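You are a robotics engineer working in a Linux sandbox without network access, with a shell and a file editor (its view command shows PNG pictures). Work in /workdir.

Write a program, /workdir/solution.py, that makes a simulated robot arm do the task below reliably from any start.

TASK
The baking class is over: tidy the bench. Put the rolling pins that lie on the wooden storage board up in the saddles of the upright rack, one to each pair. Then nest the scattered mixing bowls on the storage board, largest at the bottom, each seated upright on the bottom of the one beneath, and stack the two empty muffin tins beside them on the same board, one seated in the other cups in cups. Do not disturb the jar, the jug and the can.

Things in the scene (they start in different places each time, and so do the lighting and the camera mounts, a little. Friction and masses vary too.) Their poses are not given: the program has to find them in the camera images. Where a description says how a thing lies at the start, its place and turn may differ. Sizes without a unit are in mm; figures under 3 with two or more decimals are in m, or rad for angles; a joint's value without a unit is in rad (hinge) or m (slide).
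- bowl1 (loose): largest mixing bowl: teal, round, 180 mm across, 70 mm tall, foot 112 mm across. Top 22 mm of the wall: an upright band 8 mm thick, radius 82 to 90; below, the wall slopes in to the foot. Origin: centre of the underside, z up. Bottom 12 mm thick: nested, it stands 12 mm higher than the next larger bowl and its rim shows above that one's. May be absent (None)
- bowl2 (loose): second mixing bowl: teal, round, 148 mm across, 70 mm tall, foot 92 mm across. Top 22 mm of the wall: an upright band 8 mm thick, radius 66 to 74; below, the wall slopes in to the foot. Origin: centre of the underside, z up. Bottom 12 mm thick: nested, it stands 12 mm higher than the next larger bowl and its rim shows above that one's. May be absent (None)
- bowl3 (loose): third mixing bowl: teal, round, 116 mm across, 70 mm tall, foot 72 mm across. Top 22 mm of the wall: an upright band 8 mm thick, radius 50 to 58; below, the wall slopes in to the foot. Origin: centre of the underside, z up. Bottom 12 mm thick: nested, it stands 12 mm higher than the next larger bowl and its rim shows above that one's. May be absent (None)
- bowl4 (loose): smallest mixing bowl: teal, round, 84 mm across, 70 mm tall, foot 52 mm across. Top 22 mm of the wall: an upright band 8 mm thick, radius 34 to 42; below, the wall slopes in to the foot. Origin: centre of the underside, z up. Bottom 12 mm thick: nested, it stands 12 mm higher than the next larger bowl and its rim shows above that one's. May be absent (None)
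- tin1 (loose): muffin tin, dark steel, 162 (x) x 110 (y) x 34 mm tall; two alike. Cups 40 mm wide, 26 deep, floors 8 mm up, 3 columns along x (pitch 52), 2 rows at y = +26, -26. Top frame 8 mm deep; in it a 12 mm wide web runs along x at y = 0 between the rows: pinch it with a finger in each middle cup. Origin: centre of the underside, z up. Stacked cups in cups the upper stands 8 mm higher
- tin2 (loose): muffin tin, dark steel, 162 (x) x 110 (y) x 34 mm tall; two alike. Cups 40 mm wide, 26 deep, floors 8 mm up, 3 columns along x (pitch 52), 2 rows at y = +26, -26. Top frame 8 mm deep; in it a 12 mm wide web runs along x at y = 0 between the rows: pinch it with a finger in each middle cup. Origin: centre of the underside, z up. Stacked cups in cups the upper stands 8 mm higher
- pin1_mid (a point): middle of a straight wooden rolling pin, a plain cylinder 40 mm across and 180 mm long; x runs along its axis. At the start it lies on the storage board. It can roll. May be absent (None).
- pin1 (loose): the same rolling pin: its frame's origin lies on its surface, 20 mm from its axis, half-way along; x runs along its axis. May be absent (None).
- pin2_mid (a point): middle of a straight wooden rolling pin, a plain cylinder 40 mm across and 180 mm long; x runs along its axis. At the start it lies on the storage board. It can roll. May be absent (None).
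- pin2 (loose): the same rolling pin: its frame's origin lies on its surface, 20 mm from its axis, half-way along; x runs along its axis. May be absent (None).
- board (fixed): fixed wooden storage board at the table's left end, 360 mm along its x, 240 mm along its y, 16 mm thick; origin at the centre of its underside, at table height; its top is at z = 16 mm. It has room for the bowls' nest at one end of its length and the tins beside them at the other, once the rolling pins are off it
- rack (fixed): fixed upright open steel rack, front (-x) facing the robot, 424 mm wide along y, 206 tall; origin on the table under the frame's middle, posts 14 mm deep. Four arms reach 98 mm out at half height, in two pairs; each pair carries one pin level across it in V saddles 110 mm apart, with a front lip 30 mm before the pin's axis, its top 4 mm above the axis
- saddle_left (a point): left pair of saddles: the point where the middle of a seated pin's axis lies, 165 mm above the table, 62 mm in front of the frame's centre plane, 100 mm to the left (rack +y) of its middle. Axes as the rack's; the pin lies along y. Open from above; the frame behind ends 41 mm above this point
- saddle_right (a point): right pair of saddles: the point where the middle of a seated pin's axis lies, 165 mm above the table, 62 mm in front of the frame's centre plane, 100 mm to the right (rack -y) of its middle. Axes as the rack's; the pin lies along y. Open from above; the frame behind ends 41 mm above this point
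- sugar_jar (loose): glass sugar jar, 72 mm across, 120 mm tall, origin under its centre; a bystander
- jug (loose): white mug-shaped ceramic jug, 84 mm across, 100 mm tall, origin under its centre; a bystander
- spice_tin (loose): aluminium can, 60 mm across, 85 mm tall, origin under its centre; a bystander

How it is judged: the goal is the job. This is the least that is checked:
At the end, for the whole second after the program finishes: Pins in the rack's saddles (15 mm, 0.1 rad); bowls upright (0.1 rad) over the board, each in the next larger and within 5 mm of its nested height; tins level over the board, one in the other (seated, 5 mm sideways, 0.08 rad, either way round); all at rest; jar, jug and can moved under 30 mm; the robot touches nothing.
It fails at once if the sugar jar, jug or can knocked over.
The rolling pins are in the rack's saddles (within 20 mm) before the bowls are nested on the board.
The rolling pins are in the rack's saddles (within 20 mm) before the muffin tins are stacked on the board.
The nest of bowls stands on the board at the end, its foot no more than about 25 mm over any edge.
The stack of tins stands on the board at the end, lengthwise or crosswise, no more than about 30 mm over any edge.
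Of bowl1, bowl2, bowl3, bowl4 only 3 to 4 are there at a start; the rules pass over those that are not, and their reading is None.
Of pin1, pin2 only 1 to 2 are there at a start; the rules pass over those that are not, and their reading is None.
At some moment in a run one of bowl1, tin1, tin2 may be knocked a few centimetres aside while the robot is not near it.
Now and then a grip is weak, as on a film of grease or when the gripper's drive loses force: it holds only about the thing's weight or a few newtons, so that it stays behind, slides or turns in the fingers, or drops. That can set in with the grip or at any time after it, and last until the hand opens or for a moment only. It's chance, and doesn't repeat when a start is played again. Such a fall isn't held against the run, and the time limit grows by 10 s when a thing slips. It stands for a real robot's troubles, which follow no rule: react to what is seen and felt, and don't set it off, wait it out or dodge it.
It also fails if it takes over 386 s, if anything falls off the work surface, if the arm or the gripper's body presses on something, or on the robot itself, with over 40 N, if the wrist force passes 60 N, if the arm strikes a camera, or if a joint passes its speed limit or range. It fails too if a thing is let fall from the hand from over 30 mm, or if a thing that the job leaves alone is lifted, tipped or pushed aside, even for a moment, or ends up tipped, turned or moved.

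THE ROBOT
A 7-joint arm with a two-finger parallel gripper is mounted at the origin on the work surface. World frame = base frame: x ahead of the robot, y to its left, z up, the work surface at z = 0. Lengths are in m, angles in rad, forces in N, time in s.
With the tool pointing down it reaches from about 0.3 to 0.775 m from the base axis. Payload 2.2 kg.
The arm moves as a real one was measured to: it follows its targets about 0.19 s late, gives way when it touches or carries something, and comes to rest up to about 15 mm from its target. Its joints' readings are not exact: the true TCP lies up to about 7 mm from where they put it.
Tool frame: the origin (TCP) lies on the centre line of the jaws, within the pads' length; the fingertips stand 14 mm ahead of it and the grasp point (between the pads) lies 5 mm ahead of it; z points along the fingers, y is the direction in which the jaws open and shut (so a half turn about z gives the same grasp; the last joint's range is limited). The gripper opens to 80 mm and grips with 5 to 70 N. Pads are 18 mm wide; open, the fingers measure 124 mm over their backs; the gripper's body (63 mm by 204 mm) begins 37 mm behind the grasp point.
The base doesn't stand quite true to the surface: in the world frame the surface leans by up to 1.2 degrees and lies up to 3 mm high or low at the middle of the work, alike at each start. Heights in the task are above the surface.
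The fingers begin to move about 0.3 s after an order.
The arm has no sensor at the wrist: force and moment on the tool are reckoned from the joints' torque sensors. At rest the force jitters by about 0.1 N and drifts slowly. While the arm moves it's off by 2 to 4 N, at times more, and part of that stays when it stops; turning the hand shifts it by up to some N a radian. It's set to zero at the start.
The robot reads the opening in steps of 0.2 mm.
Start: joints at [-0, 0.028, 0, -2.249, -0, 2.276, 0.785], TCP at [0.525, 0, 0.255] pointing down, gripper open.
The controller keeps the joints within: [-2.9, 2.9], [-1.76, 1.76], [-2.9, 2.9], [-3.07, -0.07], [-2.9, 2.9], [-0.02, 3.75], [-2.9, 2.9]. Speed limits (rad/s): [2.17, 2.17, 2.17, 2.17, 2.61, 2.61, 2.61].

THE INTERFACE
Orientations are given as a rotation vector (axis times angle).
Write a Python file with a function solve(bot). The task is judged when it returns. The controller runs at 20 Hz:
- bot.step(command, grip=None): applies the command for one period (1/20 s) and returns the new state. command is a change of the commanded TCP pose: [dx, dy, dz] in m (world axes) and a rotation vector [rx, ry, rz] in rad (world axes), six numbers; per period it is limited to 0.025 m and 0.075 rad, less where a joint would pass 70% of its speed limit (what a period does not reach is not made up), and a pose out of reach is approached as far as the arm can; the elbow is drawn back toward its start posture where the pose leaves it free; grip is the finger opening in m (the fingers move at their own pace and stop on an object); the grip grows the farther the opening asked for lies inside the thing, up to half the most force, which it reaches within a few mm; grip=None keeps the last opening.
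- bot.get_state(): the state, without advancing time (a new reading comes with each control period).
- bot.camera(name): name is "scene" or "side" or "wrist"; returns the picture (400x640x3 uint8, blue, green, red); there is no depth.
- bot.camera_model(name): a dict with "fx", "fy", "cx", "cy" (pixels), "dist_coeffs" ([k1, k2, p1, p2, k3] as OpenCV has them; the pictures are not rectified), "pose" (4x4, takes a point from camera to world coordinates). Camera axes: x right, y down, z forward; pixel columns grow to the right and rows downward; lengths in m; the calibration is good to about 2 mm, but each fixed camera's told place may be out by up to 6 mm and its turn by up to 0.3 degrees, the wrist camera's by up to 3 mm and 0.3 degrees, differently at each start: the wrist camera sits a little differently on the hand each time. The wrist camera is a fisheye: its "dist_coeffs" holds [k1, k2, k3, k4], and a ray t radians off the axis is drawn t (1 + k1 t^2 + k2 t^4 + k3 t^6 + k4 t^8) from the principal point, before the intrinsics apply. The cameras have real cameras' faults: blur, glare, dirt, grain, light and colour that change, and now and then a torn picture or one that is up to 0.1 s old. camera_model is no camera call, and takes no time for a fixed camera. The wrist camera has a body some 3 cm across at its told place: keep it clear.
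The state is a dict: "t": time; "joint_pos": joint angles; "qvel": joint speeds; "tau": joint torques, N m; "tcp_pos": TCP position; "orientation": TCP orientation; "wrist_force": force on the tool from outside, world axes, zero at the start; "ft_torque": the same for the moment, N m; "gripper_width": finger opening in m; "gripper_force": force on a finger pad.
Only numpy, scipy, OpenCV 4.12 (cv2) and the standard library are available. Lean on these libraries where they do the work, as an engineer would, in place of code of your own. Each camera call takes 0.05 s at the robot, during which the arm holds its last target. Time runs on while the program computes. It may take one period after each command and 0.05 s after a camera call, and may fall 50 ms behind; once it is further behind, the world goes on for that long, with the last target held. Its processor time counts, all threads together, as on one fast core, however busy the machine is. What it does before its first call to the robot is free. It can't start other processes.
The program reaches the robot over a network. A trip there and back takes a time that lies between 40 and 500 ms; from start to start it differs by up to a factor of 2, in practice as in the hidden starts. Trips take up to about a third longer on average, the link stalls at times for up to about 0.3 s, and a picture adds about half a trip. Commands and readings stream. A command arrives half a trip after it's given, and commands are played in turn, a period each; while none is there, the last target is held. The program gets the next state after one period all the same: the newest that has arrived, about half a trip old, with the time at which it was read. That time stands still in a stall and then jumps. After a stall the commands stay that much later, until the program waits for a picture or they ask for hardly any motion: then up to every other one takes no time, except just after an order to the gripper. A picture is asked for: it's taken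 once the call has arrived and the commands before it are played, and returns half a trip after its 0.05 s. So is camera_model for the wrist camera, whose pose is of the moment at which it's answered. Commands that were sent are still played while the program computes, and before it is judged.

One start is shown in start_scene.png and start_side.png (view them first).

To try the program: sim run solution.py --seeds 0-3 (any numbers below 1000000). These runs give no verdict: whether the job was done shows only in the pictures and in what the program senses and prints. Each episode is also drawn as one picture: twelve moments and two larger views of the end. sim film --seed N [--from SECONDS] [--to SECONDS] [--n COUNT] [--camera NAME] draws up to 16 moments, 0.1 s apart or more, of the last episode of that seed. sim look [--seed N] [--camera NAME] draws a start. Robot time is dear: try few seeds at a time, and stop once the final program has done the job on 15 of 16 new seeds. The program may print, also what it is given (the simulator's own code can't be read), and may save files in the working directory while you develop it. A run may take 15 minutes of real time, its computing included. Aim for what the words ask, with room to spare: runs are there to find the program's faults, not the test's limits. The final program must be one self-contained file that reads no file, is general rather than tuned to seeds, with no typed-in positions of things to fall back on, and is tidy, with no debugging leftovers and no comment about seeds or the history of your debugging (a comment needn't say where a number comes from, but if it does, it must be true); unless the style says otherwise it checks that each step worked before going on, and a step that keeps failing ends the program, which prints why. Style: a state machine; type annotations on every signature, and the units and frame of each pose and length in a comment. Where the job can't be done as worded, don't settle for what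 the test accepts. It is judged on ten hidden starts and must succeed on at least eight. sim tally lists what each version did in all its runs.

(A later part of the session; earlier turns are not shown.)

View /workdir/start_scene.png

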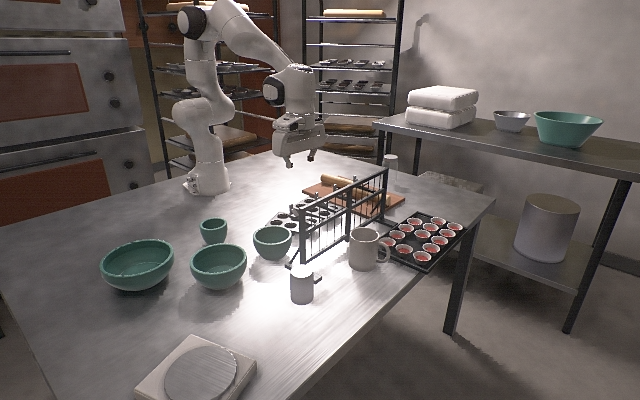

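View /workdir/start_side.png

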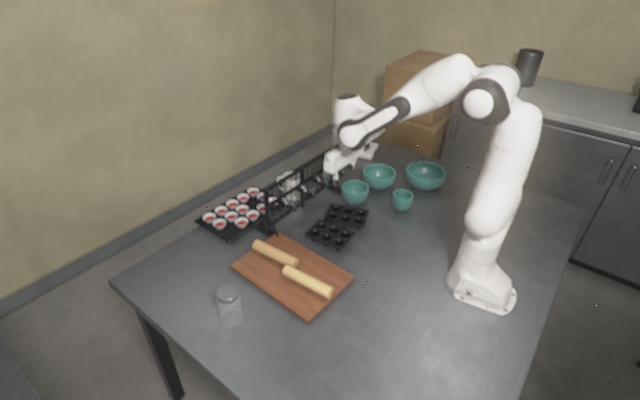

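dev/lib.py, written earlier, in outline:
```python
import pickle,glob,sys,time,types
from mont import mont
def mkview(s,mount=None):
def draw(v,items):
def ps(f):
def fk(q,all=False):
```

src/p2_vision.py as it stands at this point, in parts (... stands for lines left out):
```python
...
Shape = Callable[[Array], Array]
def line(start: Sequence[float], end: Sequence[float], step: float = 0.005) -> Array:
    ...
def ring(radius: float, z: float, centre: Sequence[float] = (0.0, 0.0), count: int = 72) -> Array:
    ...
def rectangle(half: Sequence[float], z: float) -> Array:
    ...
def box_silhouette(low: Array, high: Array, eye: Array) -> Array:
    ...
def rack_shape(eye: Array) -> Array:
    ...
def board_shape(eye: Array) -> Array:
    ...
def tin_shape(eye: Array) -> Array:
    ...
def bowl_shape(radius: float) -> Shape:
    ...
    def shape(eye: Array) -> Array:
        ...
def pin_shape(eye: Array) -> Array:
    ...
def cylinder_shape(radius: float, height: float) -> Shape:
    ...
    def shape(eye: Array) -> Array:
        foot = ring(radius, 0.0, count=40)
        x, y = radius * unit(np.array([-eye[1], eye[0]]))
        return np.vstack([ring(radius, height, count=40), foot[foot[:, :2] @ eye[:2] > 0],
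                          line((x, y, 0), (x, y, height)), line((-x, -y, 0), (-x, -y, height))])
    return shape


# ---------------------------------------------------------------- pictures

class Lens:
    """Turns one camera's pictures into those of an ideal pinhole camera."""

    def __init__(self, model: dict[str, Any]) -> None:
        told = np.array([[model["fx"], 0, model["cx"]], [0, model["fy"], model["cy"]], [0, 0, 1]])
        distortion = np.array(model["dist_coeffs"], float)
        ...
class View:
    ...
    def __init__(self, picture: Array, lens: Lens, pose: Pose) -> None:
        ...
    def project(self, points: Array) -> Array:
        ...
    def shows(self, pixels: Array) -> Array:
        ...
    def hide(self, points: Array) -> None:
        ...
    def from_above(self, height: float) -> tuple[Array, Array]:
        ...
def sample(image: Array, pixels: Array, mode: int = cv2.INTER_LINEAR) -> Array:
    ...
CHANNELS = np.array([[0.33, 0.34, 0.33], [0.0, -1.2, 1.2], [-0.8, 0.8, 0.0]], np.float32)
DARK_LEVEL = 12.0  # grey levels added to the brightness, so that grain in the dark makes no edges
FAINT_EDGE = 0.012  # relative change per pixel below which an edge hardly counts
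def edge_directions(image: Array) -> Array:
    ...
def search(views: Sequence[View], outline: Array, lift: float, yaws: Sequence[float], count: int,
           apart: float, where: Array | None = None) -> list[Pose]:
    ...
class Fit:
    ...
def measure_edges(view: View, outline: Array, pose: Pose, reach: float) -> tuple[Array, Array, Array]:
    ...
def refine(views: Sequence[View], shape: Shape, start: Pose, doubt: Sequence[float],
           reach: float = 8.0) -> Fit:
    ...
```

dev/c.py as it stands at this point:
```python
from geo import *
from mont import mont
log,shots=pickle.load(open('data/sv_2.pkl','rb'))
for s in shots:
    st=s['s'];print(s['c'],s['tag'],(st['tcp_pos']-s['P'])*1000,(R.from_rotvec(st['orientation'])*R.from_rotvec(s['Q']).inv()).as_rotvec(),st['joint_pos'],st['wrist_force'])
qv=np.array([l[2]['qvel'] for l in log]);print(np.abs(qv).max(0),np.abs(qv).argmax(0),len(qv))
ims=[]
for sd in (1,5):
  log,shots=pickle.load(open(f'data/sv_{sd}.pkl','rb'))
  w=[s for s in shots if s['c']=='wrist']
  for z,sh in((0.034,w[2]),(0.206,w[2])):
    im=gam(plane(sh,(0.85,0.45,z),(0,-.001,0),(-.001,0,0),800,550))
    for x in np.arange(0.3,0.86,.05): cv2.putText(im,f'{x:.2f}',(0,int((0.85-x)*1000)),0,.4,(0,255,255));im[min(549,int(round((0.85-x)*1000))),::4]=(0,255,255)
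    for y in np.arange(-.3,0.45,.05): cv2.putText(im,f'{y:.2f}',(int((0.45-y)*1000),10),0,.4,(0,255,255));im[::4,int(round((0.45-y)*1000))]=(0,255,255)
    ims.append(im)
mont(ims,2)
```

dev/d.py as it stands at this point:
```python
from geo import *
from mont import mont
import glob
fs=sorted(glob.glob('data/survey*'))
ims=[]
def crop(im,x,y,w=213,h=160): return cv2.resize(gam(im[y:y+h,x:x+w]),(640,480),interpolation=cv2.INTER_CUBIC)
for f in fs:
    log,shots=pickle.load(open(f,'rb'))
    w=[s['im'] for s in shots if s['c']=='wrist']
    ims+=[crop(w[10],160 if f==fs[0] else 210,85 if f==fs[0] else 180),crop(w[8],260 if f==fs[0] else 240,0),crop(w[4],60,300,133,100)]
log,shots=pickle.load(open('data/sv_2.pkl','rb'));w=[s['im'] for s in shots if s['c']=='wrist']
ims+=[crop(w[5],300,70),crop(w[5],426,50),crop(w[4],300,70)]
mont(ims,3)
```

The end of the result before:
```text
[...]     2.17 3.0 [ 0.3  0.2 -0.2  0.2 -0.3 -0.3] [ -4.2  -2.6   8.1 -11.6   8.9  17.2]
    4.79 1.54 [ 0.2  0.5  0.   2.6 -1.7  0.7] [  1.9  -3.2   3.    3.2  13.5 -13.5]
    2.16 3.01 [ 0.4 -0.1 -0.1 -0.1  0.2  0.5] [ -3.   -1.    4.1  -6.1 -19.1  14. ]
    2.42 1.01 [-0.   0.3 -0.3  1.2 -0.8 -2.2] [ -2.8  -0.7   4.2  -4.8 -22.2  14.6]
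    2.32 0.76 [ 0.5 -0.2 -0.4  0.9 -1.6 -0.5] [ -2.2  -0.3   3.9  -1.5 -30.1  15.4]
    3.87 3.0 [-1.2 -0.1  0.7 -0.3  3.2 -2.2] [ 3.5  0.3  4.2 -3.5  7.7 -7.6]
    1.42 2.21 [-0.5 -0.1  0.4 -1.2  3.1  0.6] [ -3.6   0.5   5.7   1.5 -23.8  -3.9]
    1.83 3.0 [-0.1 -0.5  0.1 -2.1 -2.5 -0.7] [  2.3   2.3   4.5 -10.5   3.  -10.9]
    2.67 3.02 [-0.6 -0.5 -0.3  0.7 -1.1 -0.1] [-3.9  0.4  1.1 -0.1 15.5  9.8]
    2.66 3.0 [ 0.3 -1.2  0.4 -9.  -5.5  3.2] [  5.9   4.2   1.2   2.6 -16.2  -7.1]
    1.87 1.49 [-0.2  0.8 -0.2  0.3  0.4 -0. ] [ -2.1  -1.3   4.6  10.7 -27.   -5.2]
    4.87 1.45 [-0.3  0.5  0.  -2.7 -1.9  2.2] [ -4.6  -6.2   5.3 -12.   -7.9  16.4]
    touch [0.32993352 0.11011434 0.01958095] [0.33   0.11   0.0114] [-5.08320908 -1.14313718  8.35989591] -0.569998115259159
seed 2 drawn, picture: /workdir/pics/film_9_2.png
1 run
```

```bash
cd /workdir; cat > dev/i.py <<'E'
from lib import *
d=pickle.load(open('data/cal_2.pkl','rb'));L=d['log']
def show(a,b,st=1):
  for (g,tr),_,s in L[a:b:st]:
    print(f"{s['t']:.2f}",(difference(g,fk(s['joint_pos']))*1e3).round(1),(tr*1e3).round(1),(s['qvel']*1e3).round(0),s['wrist_force'].round(1))
show(25,96,2);print();show(118,175,2);print();show(len(L)-130,len(L)-30,2)
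E
python3 dev/i.py
```

```text
1.38 [ -25.5  -89.5   48.6    9.8 -110.9   10. ] [-1.4  1.1  0.8  1.1 -3.3  2.7] [-243. -213. -284.   13.  144.   -3. -617.] [ 0.9 -0.7 -0.1]
1.48 [-20.3 -79.7  44.5   8.2 -97.7   9.4] [-1.5  1.1  0.9  1.3 -3.8  2.9] [-247. -147. -293.   97.  187.   -2. -648.] [-0.7 -0.4 -1.2]
1.57 [-14.1 -60.2  35.2   8.4 -72.1   9.8] [-1.5  1.2  1.   1.5 -4.1  3.1] [-243.  -72. -290.  184.  224.   -0. -652.] [-0.3  0.2  0.9]
1.67 [ -8.2 -38.3  24.5  10.6 -43.4  11. ] [-1.4  1.3  1.2  1.7 -4.2  3.4] [-231.  -12. -252.  225.  234.   -1. -599.] [-1.4 -1.   0.4]
1.78 [ -1.4 -14.8  12.7  13.2 -14.4  12.7] [-1.3  1.3  1.4  2.2 -4.2  3.8] [-188.   -0. -137.  183.  178.  -67. -411.] [-1.1 -1.   0.2]
1.88 [ 2.2 -4.3  6.6 13.9 -1.8 12.8] [-1.1  1.4  1.6  3.1 -4.   4.6] [-136.    0.  -21.  108.  108.  -55. -217.] [-0.3 -2.4  1. ]
1.98 [ 3.4 -0.3  3.4 13.9  4.3 11.6] [-0.7  1.5  2.   4.6 -3.5  6. ] [-28.   1.   0.  33.  45. -18. -67.] [-0.  -0.7  0.3]
2.08 [ 3.1 -0.4  2.8 12.8  6.1  9.6] [-0.1  1.5  2.5  7.1 -2.4  8. ] [  0.   1.  16.   0.  24.  -6. -16.] [-0.  -0.7 -0.3]
2.18 [ 2.4 -1.7  2.8 11.3  6.4  7.4] [ 0.6  1.5  2.9  9.6 -0.6  9.6] [-38.  -0.  58.  -1.  27. -12. -11.] [-0.3 -0.9  0.6]
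2.27 [ 2.  -2.7  2.7  9.9  6.3  5.8] [ 0.9  1.1  3.2 11.1  0.9 10.2] [-66.   0.  73.   5.  35. -24. -24.] [-1.   0.1  0.5]
2.38 [ 2.  -3.4  2.3  7.8  5.9  4. ] [ 1.   0.2  3.7 12.   1.5 10.5] [-78.   5.  74.  23.  42. -46. -35.] [-0.7 -0.3  0.7]
2.48 [ 1.9 -3.6  1.6  5.3  4.9  2.3] [ 1.2 -0.6  4.  12.6  2.1 10.7] [-81.  16.  70.  37.  37. -52. -32.] [-0.2 -0.5 -0.6]
2.58 [ 1.7 -3.4  1.   3.8  3.8  1.4] [ 1.6 -1.1  4.1 13.1  2.7 10.9] [-79.  22.  69.  39.  32. -43. -28.] [-0.3  0.1 -0.5]
2.68 [ 1.4 -2.7  0.5  2.7  2.7  0.8] [ 1.9 -1.4  4.  13.5  3.2 11.1] [-79.  27.  62.  39.  29. -35. -30.] [-0.3 -0.7  0.6]
2.78 [ 1.2 -1.8  0.2  2.1  1.9  0.6] [ 2.1 -1.7  4.  13.8  3.5 11.1] [-78.  29.  61.  37.  27. -24. -29.] [ 0.7 -0.3  0.6]
2.86 [ 1.  -1.2  0.   1.7  1.3  0.6] [ 2.2 -1.8  4.  14.   3.6 11.2] [-75.  27.  62.  33.  26. -21. -26.] [-0.2 -0.5 -0. ]
2.98 [ 0.6 -0.5 -0.   1.2  0.5  0.4] [ 2.3 -1.9  4.  14.2  3.6 11.2] [-71.  25.  63.  25.  23. -15. -18.] [-0.  -0.4 -0.7]
3.08 [ 0.2 -0.2  0.   1.  -0.2  0.3] [ 2.3 -1.9  4.  14.3  3.5 11.3] [-68.  20.  63.  17.  21. -10. -16.] [-0.  -0.9 -0.3]
3.16 [ 0.   0.   0.1  0.8 -0.6  0.2] [ 2.3 -1.9  4.  14.3  3.5 11.3] [-67.  15.  61.  13.  19.  -7. -14.] [ 0.2 -0.7  0.1]
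3.27 [-0.2  0.2  0.2  0.7 -0.9  0.2] [ 2.3 -1.9  4.  14.3  3.5 11.3] [-64.  10.  61.   7.  16.  -4. -12.] [ 0.3 -1.   0.3]
3.37 [-0.3  0.2  0.2  0.6 -1.   0.1] [ 2.3 -1.9  4.  14.3  3.5 11.3] [-61.   5.  58.   3.  15.  -4. -11.] [ 0.6 -0.8  0.4]
3.48 [-0.3  0.3  0.1  0.6 -1.1  0.1] [ 2.3 -1.9  4.  14.3  3.5 11.3] [-59.   3.  55.   1.  13.  -3.  -9.] [ 0.7 -1.   0.5]
3.58 [-0.3  0.2  0.1  0.7 -1.2  0.1] [ 2.3 -1.9  4.  14.3  3.5 11.3] [-58.   1.  55.   1.  14.  -3. -10.] [ 0.8 -1.   0.6]
3.67 [-0.3  0.2  0.1  0.7 -1.2  0.2] [ 2.3 -1.9  4.  14.3  3.5 11.3] [-55.   1.  52.  -0.  13.  -2.  -9.] [ 0.7 -1.1  0.7]
3.77 [-0.3  0.2  0.1  0.8 -1.2  0.2] [ 2.3 -1.9  4.  14.3  3.5 11.3] [-53.   2.  51.   0.  12.  -3.  -8.] [ 0.7 -1.1  0.8]
3.88 [-0.3  0.2  0.1  0.8 -1.3  0.2] [ 2.3 -1.9  4.  14.3  3.5 11.3] [-52.   2.  48.   1.  11.  -2.  -8.] [ 0.6 -1.   0.9]
3.98 [-0.2  0.2  0.1  0.9 -1.3  0.2] [ 2.3 -1.9  4.  14.3  3.5 11.3] [-50.   2.  46.   0.  11.  -1.  -9.] [ 0.6 -1.   0.9]
4.08 [-0.2  0.2  0.1  0.9 -1.4  0.2] [ 2.3 -1.9  4.  14.3  3.5 11.3] [-48.   2.  45.  -1.  11.  -1.  -7.] [ 0.8 -1.1  0.9]
4.17 [-0.2  0.2  0.1  0.9 -1.4  0.2] [ 2.3 -1.9  4.  14.3  3.5 11.3] [-46.   2.  44.  -0.   9.  -1.  -6.] [ 0.7 -1.2  1. ]
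4.28 [-0.2  0.2  0.1  1.  -1.5  0.3] [ 2.3 -1.9  4.  14.3  3.5 11.3] [-44.   1.  42.   0.  10.  -2.  -7.] [ 0.8 -1.1  1.1]
4.37 [-0.2  0.2  0.1  1.  -1.5  0.3] [ 2.3 -1.9  4.  14.3  3.5 11.3] [-43.   1.  41.  -0.  10.  -1.  -7.] [ 0.9 -1.1  1.2]
4.47 [-0.2  0.3  0.1  1.1 -1.6  0.3] [ 2.3 -1.9  4.  14.3  3.5 11.3] [-41.   1.  39.  -1.   9.  -1.  -7.] [ 1.  -0.9  1.3]
4.58 [-0.2  0.3  0.1  1.1 -1.6  0.3] [ 2.3 -1.9  4.  14.3  3.5 11.3] [-39.   1.  37.   2.   9.  -1.  -7.] [ 1.  -0.8  1.5]
4.67 [-0.2  0.3  0.1  1.1 -1.6  0.3] [ 2.3 -1.9  4.  14.3  3.5 11.3] [-38.   1.  36.   1.   8.  -1.  -6.] [ 1.  -0.9  1.4]
5.09 [-0.1  0.3 -0.1  1.3 -1.4  0.4] [ 2.3 -1.9  4.  14.3  3.5 11.3] [-17.   1.  15.  -1.   4.  -1.  -2.] [ 1.3 -0.9  1.3]
5.19 [ 1.4  0.3 -3.4  1.3  5.   0.4] [ 2.2 -1.8  4.1 14.7  2.9 11.4] [-5.  0.  5.  1.  1.  0. -0.] [ 1.3 -0.9  1.4]

6.33 [  1.3  -1.5   3.2 -24.   18.7 -16.2] [ 3.3 -3.2  4.5  8.   4.7  5.5] [ -1. 210.  15. 171. -45.   0.  52.] [ 1.4 -0.6 -1.5]
6.44 [ -1.6   0.3   4.8 -21.5  17.  -15.2] [ 3.2 -3.3  5.3  4.   8.   2.8] [  1.  22.   2.  66. -21. -26.  22.] [-0.3 -0.6 -0.3]
6.54 [ -2.7   1.1   2.7 -19.2  17.8 -14.3] [ 2.5 -2.9  6.3 -0.2 11.7 -0.3] [  0.   1.   1.  59. -23. -36.  26.] [-0.2 -0.4  0.5]
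6.63 [ -3.4   1.8   1.1 -16.8  17.7 -13.1] [ 1.6 -2.5  6.3 -3.  14.9 -2.6] [ -1.  -2.   1.  35. -38. -32.  41.] [-0.6 -0.1  0.2]
6.73 [ -3.5   2.4   0.1 -13.7  15.5 -11. ] [ 0.9 -2.   5.9 -4.5 17.2 -4. ] [  0.   1.   3.  21. -59. -29.  65.] [ 0.6 -0.4 -0.9]
6.85 [-3.3  2.7 -0.4 -9.5 11.2 -7.9] [ 0.5 -1.6  5.6 -5.6 18.8 -5. ] [  0.   0.   9.   8. -65. -22.  75.] [ 0.9 -0.5 -0. ]
6.94 [-3.1  2.6 -0.3 -6.7  7.9 -5.6] [ 0.1 -1.1  5.6 -6.5 19.7 -5.7] [  0.  -1.  10.  -1. -53. -16.  65.] [ 0.2  0.1 -0.3]
7.04 [-2.9  2.3 -0.2 -4.7  4.9 -3.7] [-0.4 -0.7  5.8 -7.2 20.3 -6.2] [ -0.   0.  11.   0. -37. -13.  49.] [-0.1 -0.4  0.3]
7.14 [-2.9  2.  -0.1 -3.2  2.8 -2.3] [-0.9 -0.4  5.8 -7.7 20.5 -6.5] [  1.   0.   9.   0. -27.  -9.  35.] [-0.  -0.1  0.2]
7.24 [-2.9  1.7 -0.  -2.1  1.4 -1.3] [-1.4 -0.2  5.7 -7.9 20.7 -6.6] [  0.   0.   9.   0. -21.  -7.  29.] [-1.  -0.3  0.2]
7.34 [-2.9  1.4  0.  -1.3  0.3 -0.7] [-1.9  0.   5.7 -8.  20.6 -6.6] [  1.   0.   5.  -0. -16.  -4.  21.] [-1.2  0.1  0. ]
7.44 [-2.9  1.2  0.  -0.6 -0.5 -0.2] [-2.3  0.2  5.7 -8.  20.5 -6.6] [  1.   0.   4.   0. -11.  -2.  15.] [-0.6  0.2  0.1]
7.55 [-3.   1.   0.1 -0.1 -1.  -0. ] [-2.9  0.4  5.8 -8.  20.3 -6.6] [ 1.  0.  4.  2. -7. -2.  8.] [-1.  -0.1  0. ]
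7.63 [-3.   0.9  0.1  0.2 -1.2  0. ] [-3.4  0.5  5.8 -8.  20.  -6.6] [ 1. -0.  3. -0. -5. -1.  6.] [-1.  -0.1 -0.1]
7.75 [-3.1  0.8  0.1  0.5 -1.4 -0. ] [-3.9  0.6  5.8 -7.9 19.8 -6.6] [ 0.  0.  2.  0. -4. -0.  3.] [-0.7 -0.2 -0.4]
7.84 [-3.1  0.8  0.1  0.6 -1.5 -0.1] [-4.4  0.8  5.8 -7.8 19.5 -6.7] [-0. -0.  2.  0. -3. -0.  2.] [-0.9 -0.1 -0.4]
7.94 [-3.2  0.7  0.1  0.7 -1.6 -0.2] [-4.9  0.9  5.8 -7.6 19.3 -6.7] [ 0. -0.  2.  0. -2. -1.  1.] [-0.7 -0.4 -0.4]
8.04 [-3.2  0.7  0.1  0.8 -1.6 -0.3] [-5.5  1.   5.8 -7.5 19.  -6.8] [-1. -0.  3. -0. -1. -0.  1.] [-0.5 -0.3 -0.3]
8.13 [-3.2  0.7  0.1  0.8 -1.6 -0.3] [-6.   1.1  5.8 -7.3 18.7 -6.8] [-8. -1.  7. -2. -2.  0. -0.] [-0.6 -0.2 -0.1]
8.24 [-3.   0.7  0.2  0.5 -1.7 -0.2] [-6.5  1.2  5.8 -7.2 18.5 -6.9] [-13.  -5.  11.  -8.   0.  -0.   1.] [-0.8 -0.2 -0.3]
8.35 [-2.5  0.7  0.2  0.1 -2.   0.1] [-7.   1.3  5.9 -7.2 18.1 -6.8] [-13. -11.   9. -15.  -1.   1.  -1.] [-0.4 -0.3 -0.3]
8.44 [-2.   0.6  0.2 -0.3 -2.2  0.5] [-7.2  1.4  5.9 -7.3 17.7 -6.7] [-13. -15.  10. -19.  -1.   1.   0.] [ 0.8 -0.5 -0.4]
8.54 [-1.4  0.5  0.1 -0.7 -2.5  0.8] [-7.4  1.5  6.  -7.5 17.3 -6.6] [-12. -16.   9. -20.  -1.  -0.  -0.] [ 0.3 -0.9 -0.6]
8.63 [-0.9  0.4  0.  -1.  -2.6  1. ] [-7.5  1.5  6.  -7.7 16.8 -6.4] [-11. -16.  10. -19.  -2.   0.   0.] [ 0.2 -1.5 -0.3]
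8.74 [-0.4  0.2 -0.1 -1.3 -2.7  1. ] [-7.5  1.5  5.9 -7.8 16.6 -6.3] [-10. -14.  10. -16.  -2.  -1.   0.] [ 0.4 -1.1 -0.7]
8.84 [ 0.  -0.  -0.2 -1.5 -2.8  1. ] [-7.5  1.5  5.9 -7.8 16.6 -6.3] [ -9. -10.  10. -12.  -3.  -0.   0.] [ 0.8 -1.3 -0.2]
8.94 [ 0.3 -0.2 -0.3 -1.6 -2.9  0.9] [-7.5  1.5  5.9 -7.8 16.6 -6.3] [-8. -7.  9. -9. -2. -1. -0.] [ 1.2 -1.  -0.8]
9.37 [ 0.4 -0.1 -0.5 -1.9 -3.   4.5] [-7.4  1.5  5.9 -8.2 16.  -6.2] [-2.  0.  3. -0. -0.  0.  0.] [ 0.7 -1.  -0.5]
9.47 [-1.1  1.5 -1.1 -1.9 -3.  29.2] [-7.2  1.4  5.8 -8.7 15.2 -6.1] [ 0.  1. -0. -0. -1.  0.  0.] [ 0.6 -1.1 -0.5]

80.10 [ 0.2 -1.5  1.1  0.2 -3.6 10.9] [ 3.5  2.  -3.3  1.8 -3.  -6.6] [ 16.  -0. -12.   1.  18.   0.  -0.] [ 0.  -0.1 -0.1]
80.20 [ 0.1 -1.4  1.1  0.4 -3.6 12.2] [ 3.5  1.8 -3.1  1.9 -3.6 -4.4] [ 16.   1. -13.  -0.  15.  -0.  -0.] [-0.7 -0.  -0.1]
80.30 [ 0.1 -1.3  1.1  0.6 -3.5 13.2] [ 3.5  1.5 -3.   2.  -4.2 -2.1] [ 16.   0. -12.  -0.  12.   1.  -0.] [-0.2 -0.3  0. ]
80.40 [ 0.1 -1.3  1.1  0.9 -3.5 14. ] [ 3.5  1.3 -2.8  2.2 -4.7  0.3] [ 15.  -0. -11.  -1.  13.  -1.  -7.] [ 0.4 -0.6 -0.1]
80.51 [ 0.  -1.2  1.1  1.1 -3.5 13.3] [ 3.5  1.1 -2.6  2.3 -5.3  2.7] [ 11.  -0. -10.  -1.  17.  -1. -29.] [ 0.6 -0.6 -0.1]
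80.60 [-0.  -1.   1.1  1.2 -3.5 11.9] [ 3.5  1.  -2.4  2.6 -5.9  4.6] [  7.  -1.  -9.  -1.  19.   1. -37.] [ 0.4 -0.2 -0.1]
80.70 [-0.1 -0.8  1.1  1.3 -3.5  9.9] [ 3.5  0.9 -2.2  2.8 -6.5  6.1] [  4.  -1.  -7.  -0.  18.  -0. -41.] [ 0.2 -0.1 -0.7]
80.81 [-0.2 -0.5  1.1  1.3 -3.5  7.5] [ 3.5  0.8 -2.   3.  -7.   7.2] [  3.  -0.  -6.   1.  17.   0. -42.] [ 0.3  0.4 -0.6]
80.89 [-0.3 -0.4  1.1  1.4 -3.5  5.6] [ 3.4  0.7 -1.8  3.2 -7.6  7.9] [  3.   0.  -4.   0.  18.   1. -42.] [ 0.2 -0.  -0.6]
81.00 [-0.4 -0.2  0.7  1.3 -3.5  3.4] [ 3.3  0.7 -1.6  3.5 -8.2  8.3] [  4.  -0.  -3.  -1.  19.  -1. -37.] [-0.1 -0.3 -0.5]
81.10 [-0.4 -0.1 -0.1  1.3 -3.6  1.7] [ 3.3  0.7 -1.6  3.7 -8.8  8.4] [  6.   0.  -4.  -1.  21.  -0. -34.] [-0.3 -0.4 -0.2]
81.20 [-0.5  0.  -0.8  1.3 -3.6  0.4] [ 3.2  0.7 -1.6  3.9 -9.4  8.4] [  8.   0.  -5.  -0.  23.   1. -30.] [-0.1 -1.  -0.2]
81.31 [-0.5  0.  -1.6  1.3 -3.6 -0.6] [  3.1   0.8  -1.6   4.1 -10.    8.2] [ 11.   1.  -6.   0.  22.   0. -24.] [-0.  -0.7 -0.5]
81.40 [-0.5  0.1 -2.4  1.4 -3.6 -1.2] [  3.    0.8  -1.6   4.3 -10.6   7.9] [ 21.   0. -16.  -0.  18.   1. -18.] [-0.1 -0.8 -0.6]
81.50 [-0.6  0.1 -3.2  1.7 -3.3 -1.5] [  2.9   0.8  -1.6   4.6 -11.2   7.7] [ 29.   1. -23.   1.  18.   9. -12.] [-0.1 -0.7 -0.4]
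81.60 [-0.8  0.  -4.1  1.7 -2.2 -1.6] [  2.8   0.8  -1.6   5.  -11.6   7.4] [ 34.   2. -25.   1.  19.  15.  -9.] [ 0.4 -0.6 -1. ]
81.70 [-1.  -0.1 -4.8  1.5 -0.9 -1.6] [  2.6   0.8  -1.6   5.2 -11.6   7.1] [ 33.  14. -25.   0.  20.  26.  -9.] [ 0.6 -0.6 -0.4]
81.81 [-1.  -0.2 -5.1  1.1  0.1 -1.5] [  2.4   0.7  -1.6   5.4 -11.4   6.8] [ 31.  26. -23.   0.  21.  36. -10.] [ 0.7 -1.  -0.3]
81.90 [-0.9 -0.3 -5.3  0.7  0.6 -1.2] [  2.2   0.7  -1.6   5.4 -11.2   6.7] [ 26.  33. -20.   0.  22.  39. -11.] [-0.1 -0.8 -0.3]
82.00 [-0.6 -0.3 -5.2  0.2  0.8 -0.9] [  2.2   0.6  -1.6   5.4 -11.1   6.5] [ 20.  33. -15.  -0.  23.  37. -13.] [ 0.3 -0.6 -0.2]
82.11 [-0.3 -0.3 -5.1 -0.2  0.7 -0.6] [  2.1   0.6  -1.6   5.4 -11.    6.4] [ 15.  32. -11.   0.  22.  32. -14.] [ 0.2 -1.  -1.1]
82.19 [-0.  -0.2 -5.2 -0.5  0.5 -0.4] [  2.1   0.5  -1.6   5.2 -10.9   6.4] [ 15.  31. -11.   0.  23.  30. -15.] [-0.5 -0.8 -0.8]
82.31 [ 0.3 -0.1 -5.  -0.8  0.2 -0.1] [  2.2   0.5  -1.6   5.1 -10.9   6.4] [ 15.  29. -11.   0.  22.  28. -15.] [-0.6 -0.4 -0.5]
82.40 [ 0.5  0.  -5.1 -1.   0.   0.1] [  2.3   0.5  -1.6   4.9 -10.9   6.5] [ 17.  28. -13.  -0.  22.  28. -15.] [-0.1 -0.8 -0.3]
82.50 [ 0.8  0.1 -5.2 -1.2 -0.1  0.3] [  2.5   0.6  -1.6   4.7 -10.9   6.5] [ 20.  27. -15.  -0.  21.  27. -15.] [-0.6 -0.5 -0.4]
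82.60 [ 1.1  0.2 -5.3 -1.3 -0.2  0.4] [  2.7   0.6  -1.6   4.5 -11.    6.6] [ 19.  28. -15.  -0.  20.  27. -15.] [ 0.1 -1.3 -0.3]
82.69 [ 1.3  0.3 -5.4 -1.3 -0.3  0.5] [  2.9   0.7  -1.6   4.2 -11.    6.7] [ 21.  28. -17.   0.  21.  26. -15.] [ 0.5 -1.2 -0.3]
82.79 [ 1.6  0.4 -5.5 -1.4 -0.4  0.5] [  3.2   0.7  -1.6   4.  -11.1   6.8] [ 24.  28. -16.  -0.  20.  28. -15.] [ 0.5 -1.1 -0.6]
82.91 [ 1.8  0.4 -5.5 -1.4 -0.4  0.5] [  3.5   0.8  -1.6   3.8 -11.2   6.9] [ 23.  30. -17.   6.  20.  23. -14.] [-0.4 -0.  -0.4]
83.00 [ 1.7  0.4 -5.6 -1.3 -0.4  0.5] [  3.8   0.9  -1.6   3.5 -11.3   6.9] [ 23.  32. -16.  12.  21.  21. -14.] [-0.1 -0.3 -0.5]
83.10 [ 1.5  0.3 -5.7 -1.2 -0.4  0.4] [  4.1   0.9  -1.6   3.3 -11.3   7. ] [ 22.  34. -15.  16.  21.  19. -14.] [-1.  -0.4 -0.6]
83.19 [ 1.3  0.3 -5.8 -1.1 -0.3  0.4] [  4.3   1.   -1.6   3.2 -11.4   7.1] [ 21.  35. -14.  17.  22.  19. -14.] [-1.1  0.8 -0.3]
83.30 [ 1.   0.2 -5.8 -1.  -0.3  0.3] [  4.4   1.   -1.6   3.  -11.4   7.1] [ 20.  36. -14.  18.  22.  17. -15.] [-0.3  0.8 -0.9]
83.41 [ 0.6  0.1 -5.7 -0.9 -0.3  0.2] [  4.5   1.   -1.6   2.8 -11.5   7.2] [ 19.  36. -13.  17.  22.  18. -16.] [-0.1  0.5 -0.6]
83.50 [ 0.3 -0.  -5.8 -0.9 -0.3  0.2] [  4.5   1.   -1.6   2.7 -11.5   7.2] [ 19.  38. -11.  18.  22.  20. -15.] [-0.2  0.5 -0.9]
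83.60 [ 0.1 -0.1 -5.8 -0.8 -0.3  0.1] [  4.5   0.9  -1.6   2.6 -11.6   7.2] [ 17.  15. -11.   2.  18.  23. -25.] [-3.8 -0.5  8. ]
83.69 [ 0.1 -0.1 -6.6 -0.7 -0.  -1.3] [  4.5   0.9  -1.6   2.5 -11.6   7. ] [ 14.  -1.  -7.  -0.  17.  -3. -22.] [-4.5 -0.1  7.1]
83.79 [ 0.1 -0.1 -7.4 -0.5  0.1 -2.1] [  4.5   0.9  -1.6   2.4 -11.5   6.5] [ 15.  -1.  -9.   0.  20.  -3. -19.] [-5.2 -0.6  7.8]
83.90 [ 0.  -0.1 -8.2 -0.2  0.2 -2.6] [  4.5   0.9  -1.6   2.4 -11.5   5.9] [ 15.  -0.  -8.  -1.  21.  -1. -17.] [-5.5 -1.   8.8]
84.00 [ 0.  -0.1 -8.2 -0.1  0.4 -3. ] [  4.5   0.9  -1.6   2.4 -11.5   5.6] [ 16.  -1.  -8.  -3.  21.   7. -16.] [-5.3 -1.2  9.1]
84.10 [ 0.  -0.1 -8.2 -0.1  0.8 -2.9] [  4.5   0.9  -1.6   2.4 -11.5   5.6] [ 14.  -0.  -7.  -3.  24.   6. -13.] [-5.1 -1.   8.4]
84.20 [ 0.1 -0.1 -8.2 -0.1  1.1 -2.5] [  4.5   0.9  -1.6   2.4 -11.5   5.6] [ 11.  -1.  -5.  -3.  24.   6. -13.] [-5.  -1.2  7.8]
84.30 [ 0.1 -0.1 -8.2 -0.1  1.5 -2. ] [  4.5   0.9  -1.6   2.4 -11.5   5.6] [  9.  -0.  -2.  -2.  25.   7. -12.] [-5.2 -1.3  7.9]
84.40 [ 0.1 -0.1 -8.2 -0.2  1.7 -1.7] [  4.5   0.9  -1.6   2.4 -11.5   5.6] [  5.  -2.   0.  -1.  21.   2. -15.] [-5.1 -1.2  8.2]
84.49 [ 0.1 -0.1 -8.2 -0.3  1.7 -1.6] [  4.5   0.9  -1.6   2.4 -11.5   5.6] [  5.  -1.  -0.  -0.  20.   1. -15.] [-5.1 -1.2  8.1]
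84.59 [ 0.1 -0.1 -8.2 -0.3  1.8 -1.6] [  4.5   0.9  -1.6   2.4 -11.5   5.6] [  5.   1.  -0.  -0.  18.  -0. -15.] [-5.1 -1.1  8.3]
84.70 [ 0.1 -0.1 -8.2 -0.3  1.8 -1.6] [  4.5   0.9  -1.6   2.4 -11.5   5.6] [  5.  -1.  -0.  -1.  19.  -0. -15.] [-5.1 -1.2  8.3]
84.81 [ 0.1 -0.1 -8.2 -0.4  1.8 -1.6] [  4.5   0.9  -1.6   2.4 -11.5   5.6] [  5.   0.  -0.  -1.  18.  -0. -14.] [-5.2 -1.1  8.3]
84.90 [ 0.1 -0.1 -8.2 -0.4  1.9 -1.6] [  4.5   0.9  -1.6   2.4 -11.5   5.6] [  4.  -1.  -1.  -1.  17.   0. -14.] [-5.1 -1.1  8.4]
84.98 [ 0.1 -0.1 -7.  -0.4  1.9 -1.7] [  4.5   0.9  -3.3   2.3 -11.1   5.3] [  4.   1.   0.  -0.  18.   0. -14.] [-5.1 -1.1  8.3]
```

```bash
cd /workdir; python3 - <<'E'
s=open('src/p2_vision.py').read()
s=s.replace('''# ---------------------------------------------------------------- pictures
''','''def finger_shape(eye: Array) -> Array:
    """The open fingers' outline as the wrist camera sees it, drawn on the plane of their near side."""
    corners = (((41.0, 14.0), (54.0, 14.0)), ((55.2, 12.5), (55.2, 0.5)), ((57.5, -2.0), (66.0, -13.5)),
               ((38.6, 12.6), (37.2, 8.0)), ((35.3, 5.2), (33.6, 1.4)), ((33.5, 0.8), (32.8, -4.4)))  # y, z in mm
    return np.vstack([line((0.009, side * a[0] / 1000, a[1] / 1000), (0.009, side * b[0] / 1000, b[1] / 1000), 0.001)
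                      for side in (-1, 1) for a, b in corners])


# ---------------------------------------------------------------- pictures
''')
open('src/p2_vision.py','w').write(s)
E
cat >> dev/lib.py <<'E'
def loadrec(f):
    d=pickle.load(open(f,'rb'));out=[]
    for s in d['shots']:
        m,st=d['models'][s['c']];m=dict(m)
        if s['c']=='wrist': m['pose']=fk(s['s']['joint_pos'])@np.linalg.inv(fk(st['joint_pos']))@m['pose']
        out.append(dict(s,m=m))
    return out
def allshots(sd):
    shots=pickle.load(open(f'data/sv_{sd}.pkl','rb'))[1]
    if sd<2: shots=shots+pickle.load(open(sorted(glob.glob('data/survey*'))[sd],'rb'))[1]
    for f in glob.glob(f'data/cal_{sd}.pkl'): shots=shots+loadrec(f)
    return shots
def fingerfit(shots):
    vs=[]
    for s in shots:
        v=mkview(s);v.pose=np.linalg.inv(v.tool)@v.pose;v.usable=LENS['wrist'].covered.copy();vs.append(v)
    return refine(vs,finger_shape,np.eye(4),(.003,.003,1e-5,.003),16),vs
E
cat > dev/ba1.py <<'E'
from lib import *
out=[];ims=[]
for sd in range(6):
    shots=[s for s in allshots(sd) if s['c']=='wrist']
    ff,vs=fingerfit(shots);print(sd,'fingers',ps(ff),'|',ps(fingerfit(shots[1:4])[0]),'|',ps(fingerfit(shots[3:4])[0]));ims.append(draw(vs[3],[(finger_shape,ff.pose)])[350:,100:800])
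    dq=np.array([0,.001,.004,-.005,.008,-.003,.019])
    w=[mkview(s) for s in shots]
    X=np.linalg.inv(w[0].tool)@w[0].pose
    for v,s in zip(w,shots): v.pose=fk(s['s']['joint_pos']+dq)@np.linalg.inv(ff.pose)@X
    D=(.02,.01,.03,.1);objs=[]
    def add(name,views,ol,yaws,n,apart,shape,keep,rv,lift=0):
        c=search(views,ol,lift,yaws,n,apart)
        fs=sorted([refine(rv,shape,p,D) for p in c],key=lambda f:-f.quality)
        for f in fs[:keep]:
            if f.quality>.55 or name in('rack','board'): objs.append((name,shape,f.pose))
    add('board',[w[3]],board_shape(0),np.arange(-.4,.4,.03),2,.03,board_shape,1,[w[3]])
    add('tin',[w[0],w[1],w[2]],TINOL,np.arange(0,np.pi,.08),2,.09,tin_shape,2,[w[0],w[2]])
    for r in BOWL_RADII: add(f'bowl',[w[1]],bowl_shape(r)(0),[0],1,.03,bowl_shape(r),1,[w[1]])
    obs=[]
    for vi,v in enumerate(w):
        for oi,(name,shape,pose) in enumerate(objs):
            f=refine([v],shape,pose,(.01,.003,.01,.03),10)
            if f.quality<.6 or f.seen<.6: continue
            ol=shape(transform(np.linalg.inv(f.pose),v.pose[:3,3]))
            ol=ol[v.shows(v.project(transform(f.pose,ol[:,:3])))]
            off,st,rt=measure_edges(v,ol,f.pose,3)
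            g=(st>.5)&(abs(off)<2.5)
            o=np.cross(ol[:,3:],(0,0,1))@f.pose[:3,:3].T
            kind={'board':0*ol[:,0],'tin':1+((abs(ol[:,0])<.08)&(abs(ol[:,1])<.054)),'bowl':3+(np.hypot(ol[:,0],ol[:,1])<np.hypot(ol[:,0],ol[:,1]).max()-.004)}[name].astype(int)
            A=np.c_[rt,np.eye(5)[kind]*(rt[:,:3]*o).sum(1)[:,None],off][g]
            obs.append((vi,oi,f.pose,v.pose,np.linalg.qr(A,mode='r')))
    out.append(dict(q=[s['s']['joint_pos'] for s in shots],tau=[s['s']['tau'] for s in shots],objs=[(n,p) for n,_,p in objs],obs=obs,X=X,ff=ff.pose))
pickle.dump(out,open('data/ba.pk','wb'));mont(ims,2)
E
cat > dev/ba2.py <<'E'
from lib import *
from scipy.optimize import least_squares
S=pickle.load(open('data/ba.pk','rb'))
def dif(a,b): return np.r_[a[:3,3]-b[:3,3],cv2.Rodrigues(a[:3,:3]@b[:3,:3].T)[0][:,0]]
def run(S,flex,show=True):
    sig=[[.008]*7,np.array([0,.0003,.0003,.0003,.001,.001,0])*flex+1e-9,[.005,.02,.02],[.001]*5,[.002]*3]
    for s in S: sig+=[[.0015]*3+[.002]*3,[.05]*(3*len(s['objs']))]
    cut=np.cumsum([len(x) for x in sig])[:-1];sig=np.concatenate(sig)
    def res(x):
        P=np.split(x*sig,cut);dq,c,pl,b,fo=P[:5];r=[]
        for k,s in enumerate(S):
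            m,d=P[5+2*k],P[6+2*k].reshape(-1,3);X=displaced(s['X'],m)
            cams=[fk(q+dq+c*t)@X for q,t in zip(s['q'],s['tau'])];Ts=[]
            for (n,o),e in zip(s['objs'],d):
                xy=o[:2,3]+e[:2]
                Ts.append(make_pose((*xy,pl[0]+pl[1]*(xy[0]-.5)+pl[2]*xy[1]),(pl[2],-pl[1],0))@flat_pose((0,0,0),yaw_of(o)+e[2]))
            for vi,oi,fp,vp,A in s['obs']:
                e=dif(vp@np.linalg.inv(cams[vi])@Ts[oi],fp)
                r.append((A@np.r_[e,b,-1])[:11]*.2)
            r.append(((s['X']@np.linalg.inv(X)@np.r_[fo,1])[:3]-s['ff'][:3,3])/.0004)
        return np.r_[np.concatenate(r),x]
    s=least_squares(res,np.zeros(len(sig)),max_nfev=6);P=np.split(s.x*sig,cut)
    print('cost',round(s.cost),'dq',(P[0]*1e3).round(1),'c',(P[1]*1e3).round(3),'plane',(P[2]*1e3).round(1),'bias',(P[3]*1e3).round(2),'fo',(P[4]*1e3).round(2))
    if show:
        for k,sd in enumerate(S): print('  ',(P[5+2*k]*1e3).round(1),(sd['ff'][:3,3]*1e3).round(1))
    q=pickle.load(open('data/cal_2.pkl','rb'))['log'][-50][2];T=fk(q['joint_pos']+P[0]+P[1]*q['tau']);print('   touch',T[:3,3],T[2,3]-.014-(P[2]@[1,T[0,3]-.5,T[1,3]]))
run(S,0);run(S,1)
for k in range(3): run(S[k:k+1],0,False)
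E
export OMP_NUM_THREADS=1 OPENBLAS_NUM_THREADS=1; time python3 dev/ba1.py; time python3 dev/ba2.py
```

View /workdir/m.png

```text
0 fingers (-1.5,1.4,-3.4) yaw 0.000 n(0.000,-0.000) q 0.58 s 17.00 | (-1.8,1.3,-3.3) yaw -0.000 n(0.000,-0.000) q 0.63 s 3.00 | (-1.7,1.2,-3.3) yaw -0.000 n(0.000,-0.000) q 0.80 s 1.00
1 fingers (-0.8,-2.0,-3.2) yaw 0.003 n(0.000,-0.000) q 0.65 s 17.00 | (-0.6,-2.2,-3.6) yaw 0.000 n(0.000,-0.000) q 0.67 s 3.00 | (-0.9,-2.3,-3.3) yaw 0.000 n(0.000,0.000) q 0.69 s 1.00
2 fingers (-2.2,0.5,-2.2) yaw 0.008 n(0.000,-0.000) q 0.64 s 21.00 | (-1.8,0.2,-2.7) yaw 0.004 n(0.000,0.000) q 0.66 s 3.00 | (-1.7,0.1,-2.8) yaw 0.002 n(0.000,0.000) q 0.67 s 1.00
3 fingers (0.4,0.0,-3.6) yaw 0.003 n(0.000,0.000) q 0.61 s 6.00 | (0.0,0.2,-3.1) yaw 0.004 n(0.000,0.000) q 0.64 s 3.00 | (-0.3,-0.0,-2.7) yaw 0.002 n(-0.000,0.000) q 0.67 s 1.00
4 fingers (0.1,-0.1,0.4) yaw 0.002 n(0.000,0.000) q 0.61 s 6.00 | (-0.3,-0.1,0.9) yaw 0.001 n(0.000,0.000) q 0.66 s 3.00 | (0.2,-0.5,0.1) yaw 0.000 n(0.000,0.000) q 0.72 s 1.00
5 fingers (2.2,0.6,-1.0) yaw 0.007 n(0.000,0.000) q 0.72 s 6.00 | (2.2,0.4,-1.2) yaw 0.004 n(0.000,0.000) q 0.70 s 3.00 | (2.2,0.2,-1.2) yaw 0.002 n(0.000,0.000) q 0.71 s 1.00
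cost 331 dq [ 0.3  3.   5.8 -3.6  7.1 -3.9 19.7] c [-0.  0.  0. -0. -0.  0.  0.] plane [ 0.3 -6.5 17.6] bias [-1.04 -0.08 -0.55 -0.35 -0.6 ] fo [-0.88  0.1  -2.15]
   [ 0.5 -1.1  0.9 -2.7  0.6  1.8] [-1.5  1.4 -3.4]
   [-0.3  1.7  0.6 -1.8  1.4  1.6] [-0.8 -2.  -3.2]
   [ 1.  -0.3  0.3  2.8  0.1 -2. ] [-2.2  0.5 -2.2]
   [-1.2 -0.   1.3 -0.9  1.3 -0.3] [ 0.4  0.  -3.6]
   [-1.   0.3 -2.3 -1.4  0.9  2.2] [ 0.1 -0.1  0.4]
   [-2.8 -0.6 -1.2  1.5  0.4 -2.1] [ 2.2  0.6 -1. ]
   touch [0.3257 0.1108 0.0176] 0.00022612459860433046
cost 321 dq [ 0.8  4.9  5.1 -3.3  6.4 -4.4 20. ] c [ 0.    -0.012  0.283  0.091  0.451 -0.018  0.   ] plane [ 0.3 -6.5 17.2] bias [-0.88 -0.04 -0.54 -0.32 -0.57] fo [-0.84  0.07 -2.34]
   [ 0.5 -1.2  0.8 -2.4  0.3  1.9] [-1.5  1.4 -3.4]
   [-0.2  1.8  0.4 -1.8  1.2  1.6] [-0.8 -2.  -3.2]
   [ 1.1 -0.3 -0.   2.5 -0.1 -1.9] [-2.2  0.5 -2.2]
   [-1.2 -0.1  1.2 -1.1  1.1 -0.4] [ 0.4  0.  -3.6]
   [-1.   0.2 -2.5 -1.4  0.7  2.3] [ 0.1 -0.1  0.4]
   [-2.8 -0.6 -1.3  1.1  0.1 -2.3] [ 2.2  0.6 -1. ]
   touch [0.3257 0.1105 0.017 ] -0.0002893459463580326
cost 92 dq [-0.   2.8  7.2 -4.7  7.1 -3.1 20.2] c [-0.  0. -0.  0.  0. -0.  0.] plane [-0.5 -5.  15. ] bias [-1.1  -0.25 -0.47 -0.81 -0.8 ] fo [-1.01  0.61 -1.65]
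   touch [0.3252 0.1111 0.0176] 0.0015429774900614516
cost 47 dq [-0.1  3.2  6.9 -4.1  7.4 -3.8 20.2] c [-0.  0. -0.  0.  0.  0.  0.] plane [ 0.  -7.4 18.5] bias [-0.39  0.22 -0.58 -0.21 -0.64] fo [-0.69 -0.27 -2.53]
   touch [0.3253 0.111  0.0175] 9.451798688508203e-05
cost 100 dq [ 0.2  2.4  4.  -3.3  7.3 -4.2 16. ] c [ 0. -0. -0.  0.  0.  0.  0.] plane [ 1.3 -4.9 17.8] bias [-1.15 -0.26 -0.49 -0.35 -0.48] fo [-1.22  0.08 -2.38]
   touch [0.3263 0.1101 0.0179] -0.00022741802882276022

real	0m33.194s
user	0m13.442s
sys	0m19.612s

real	1m23.496s
user	1m23.131s
sys	0m0.289s
```

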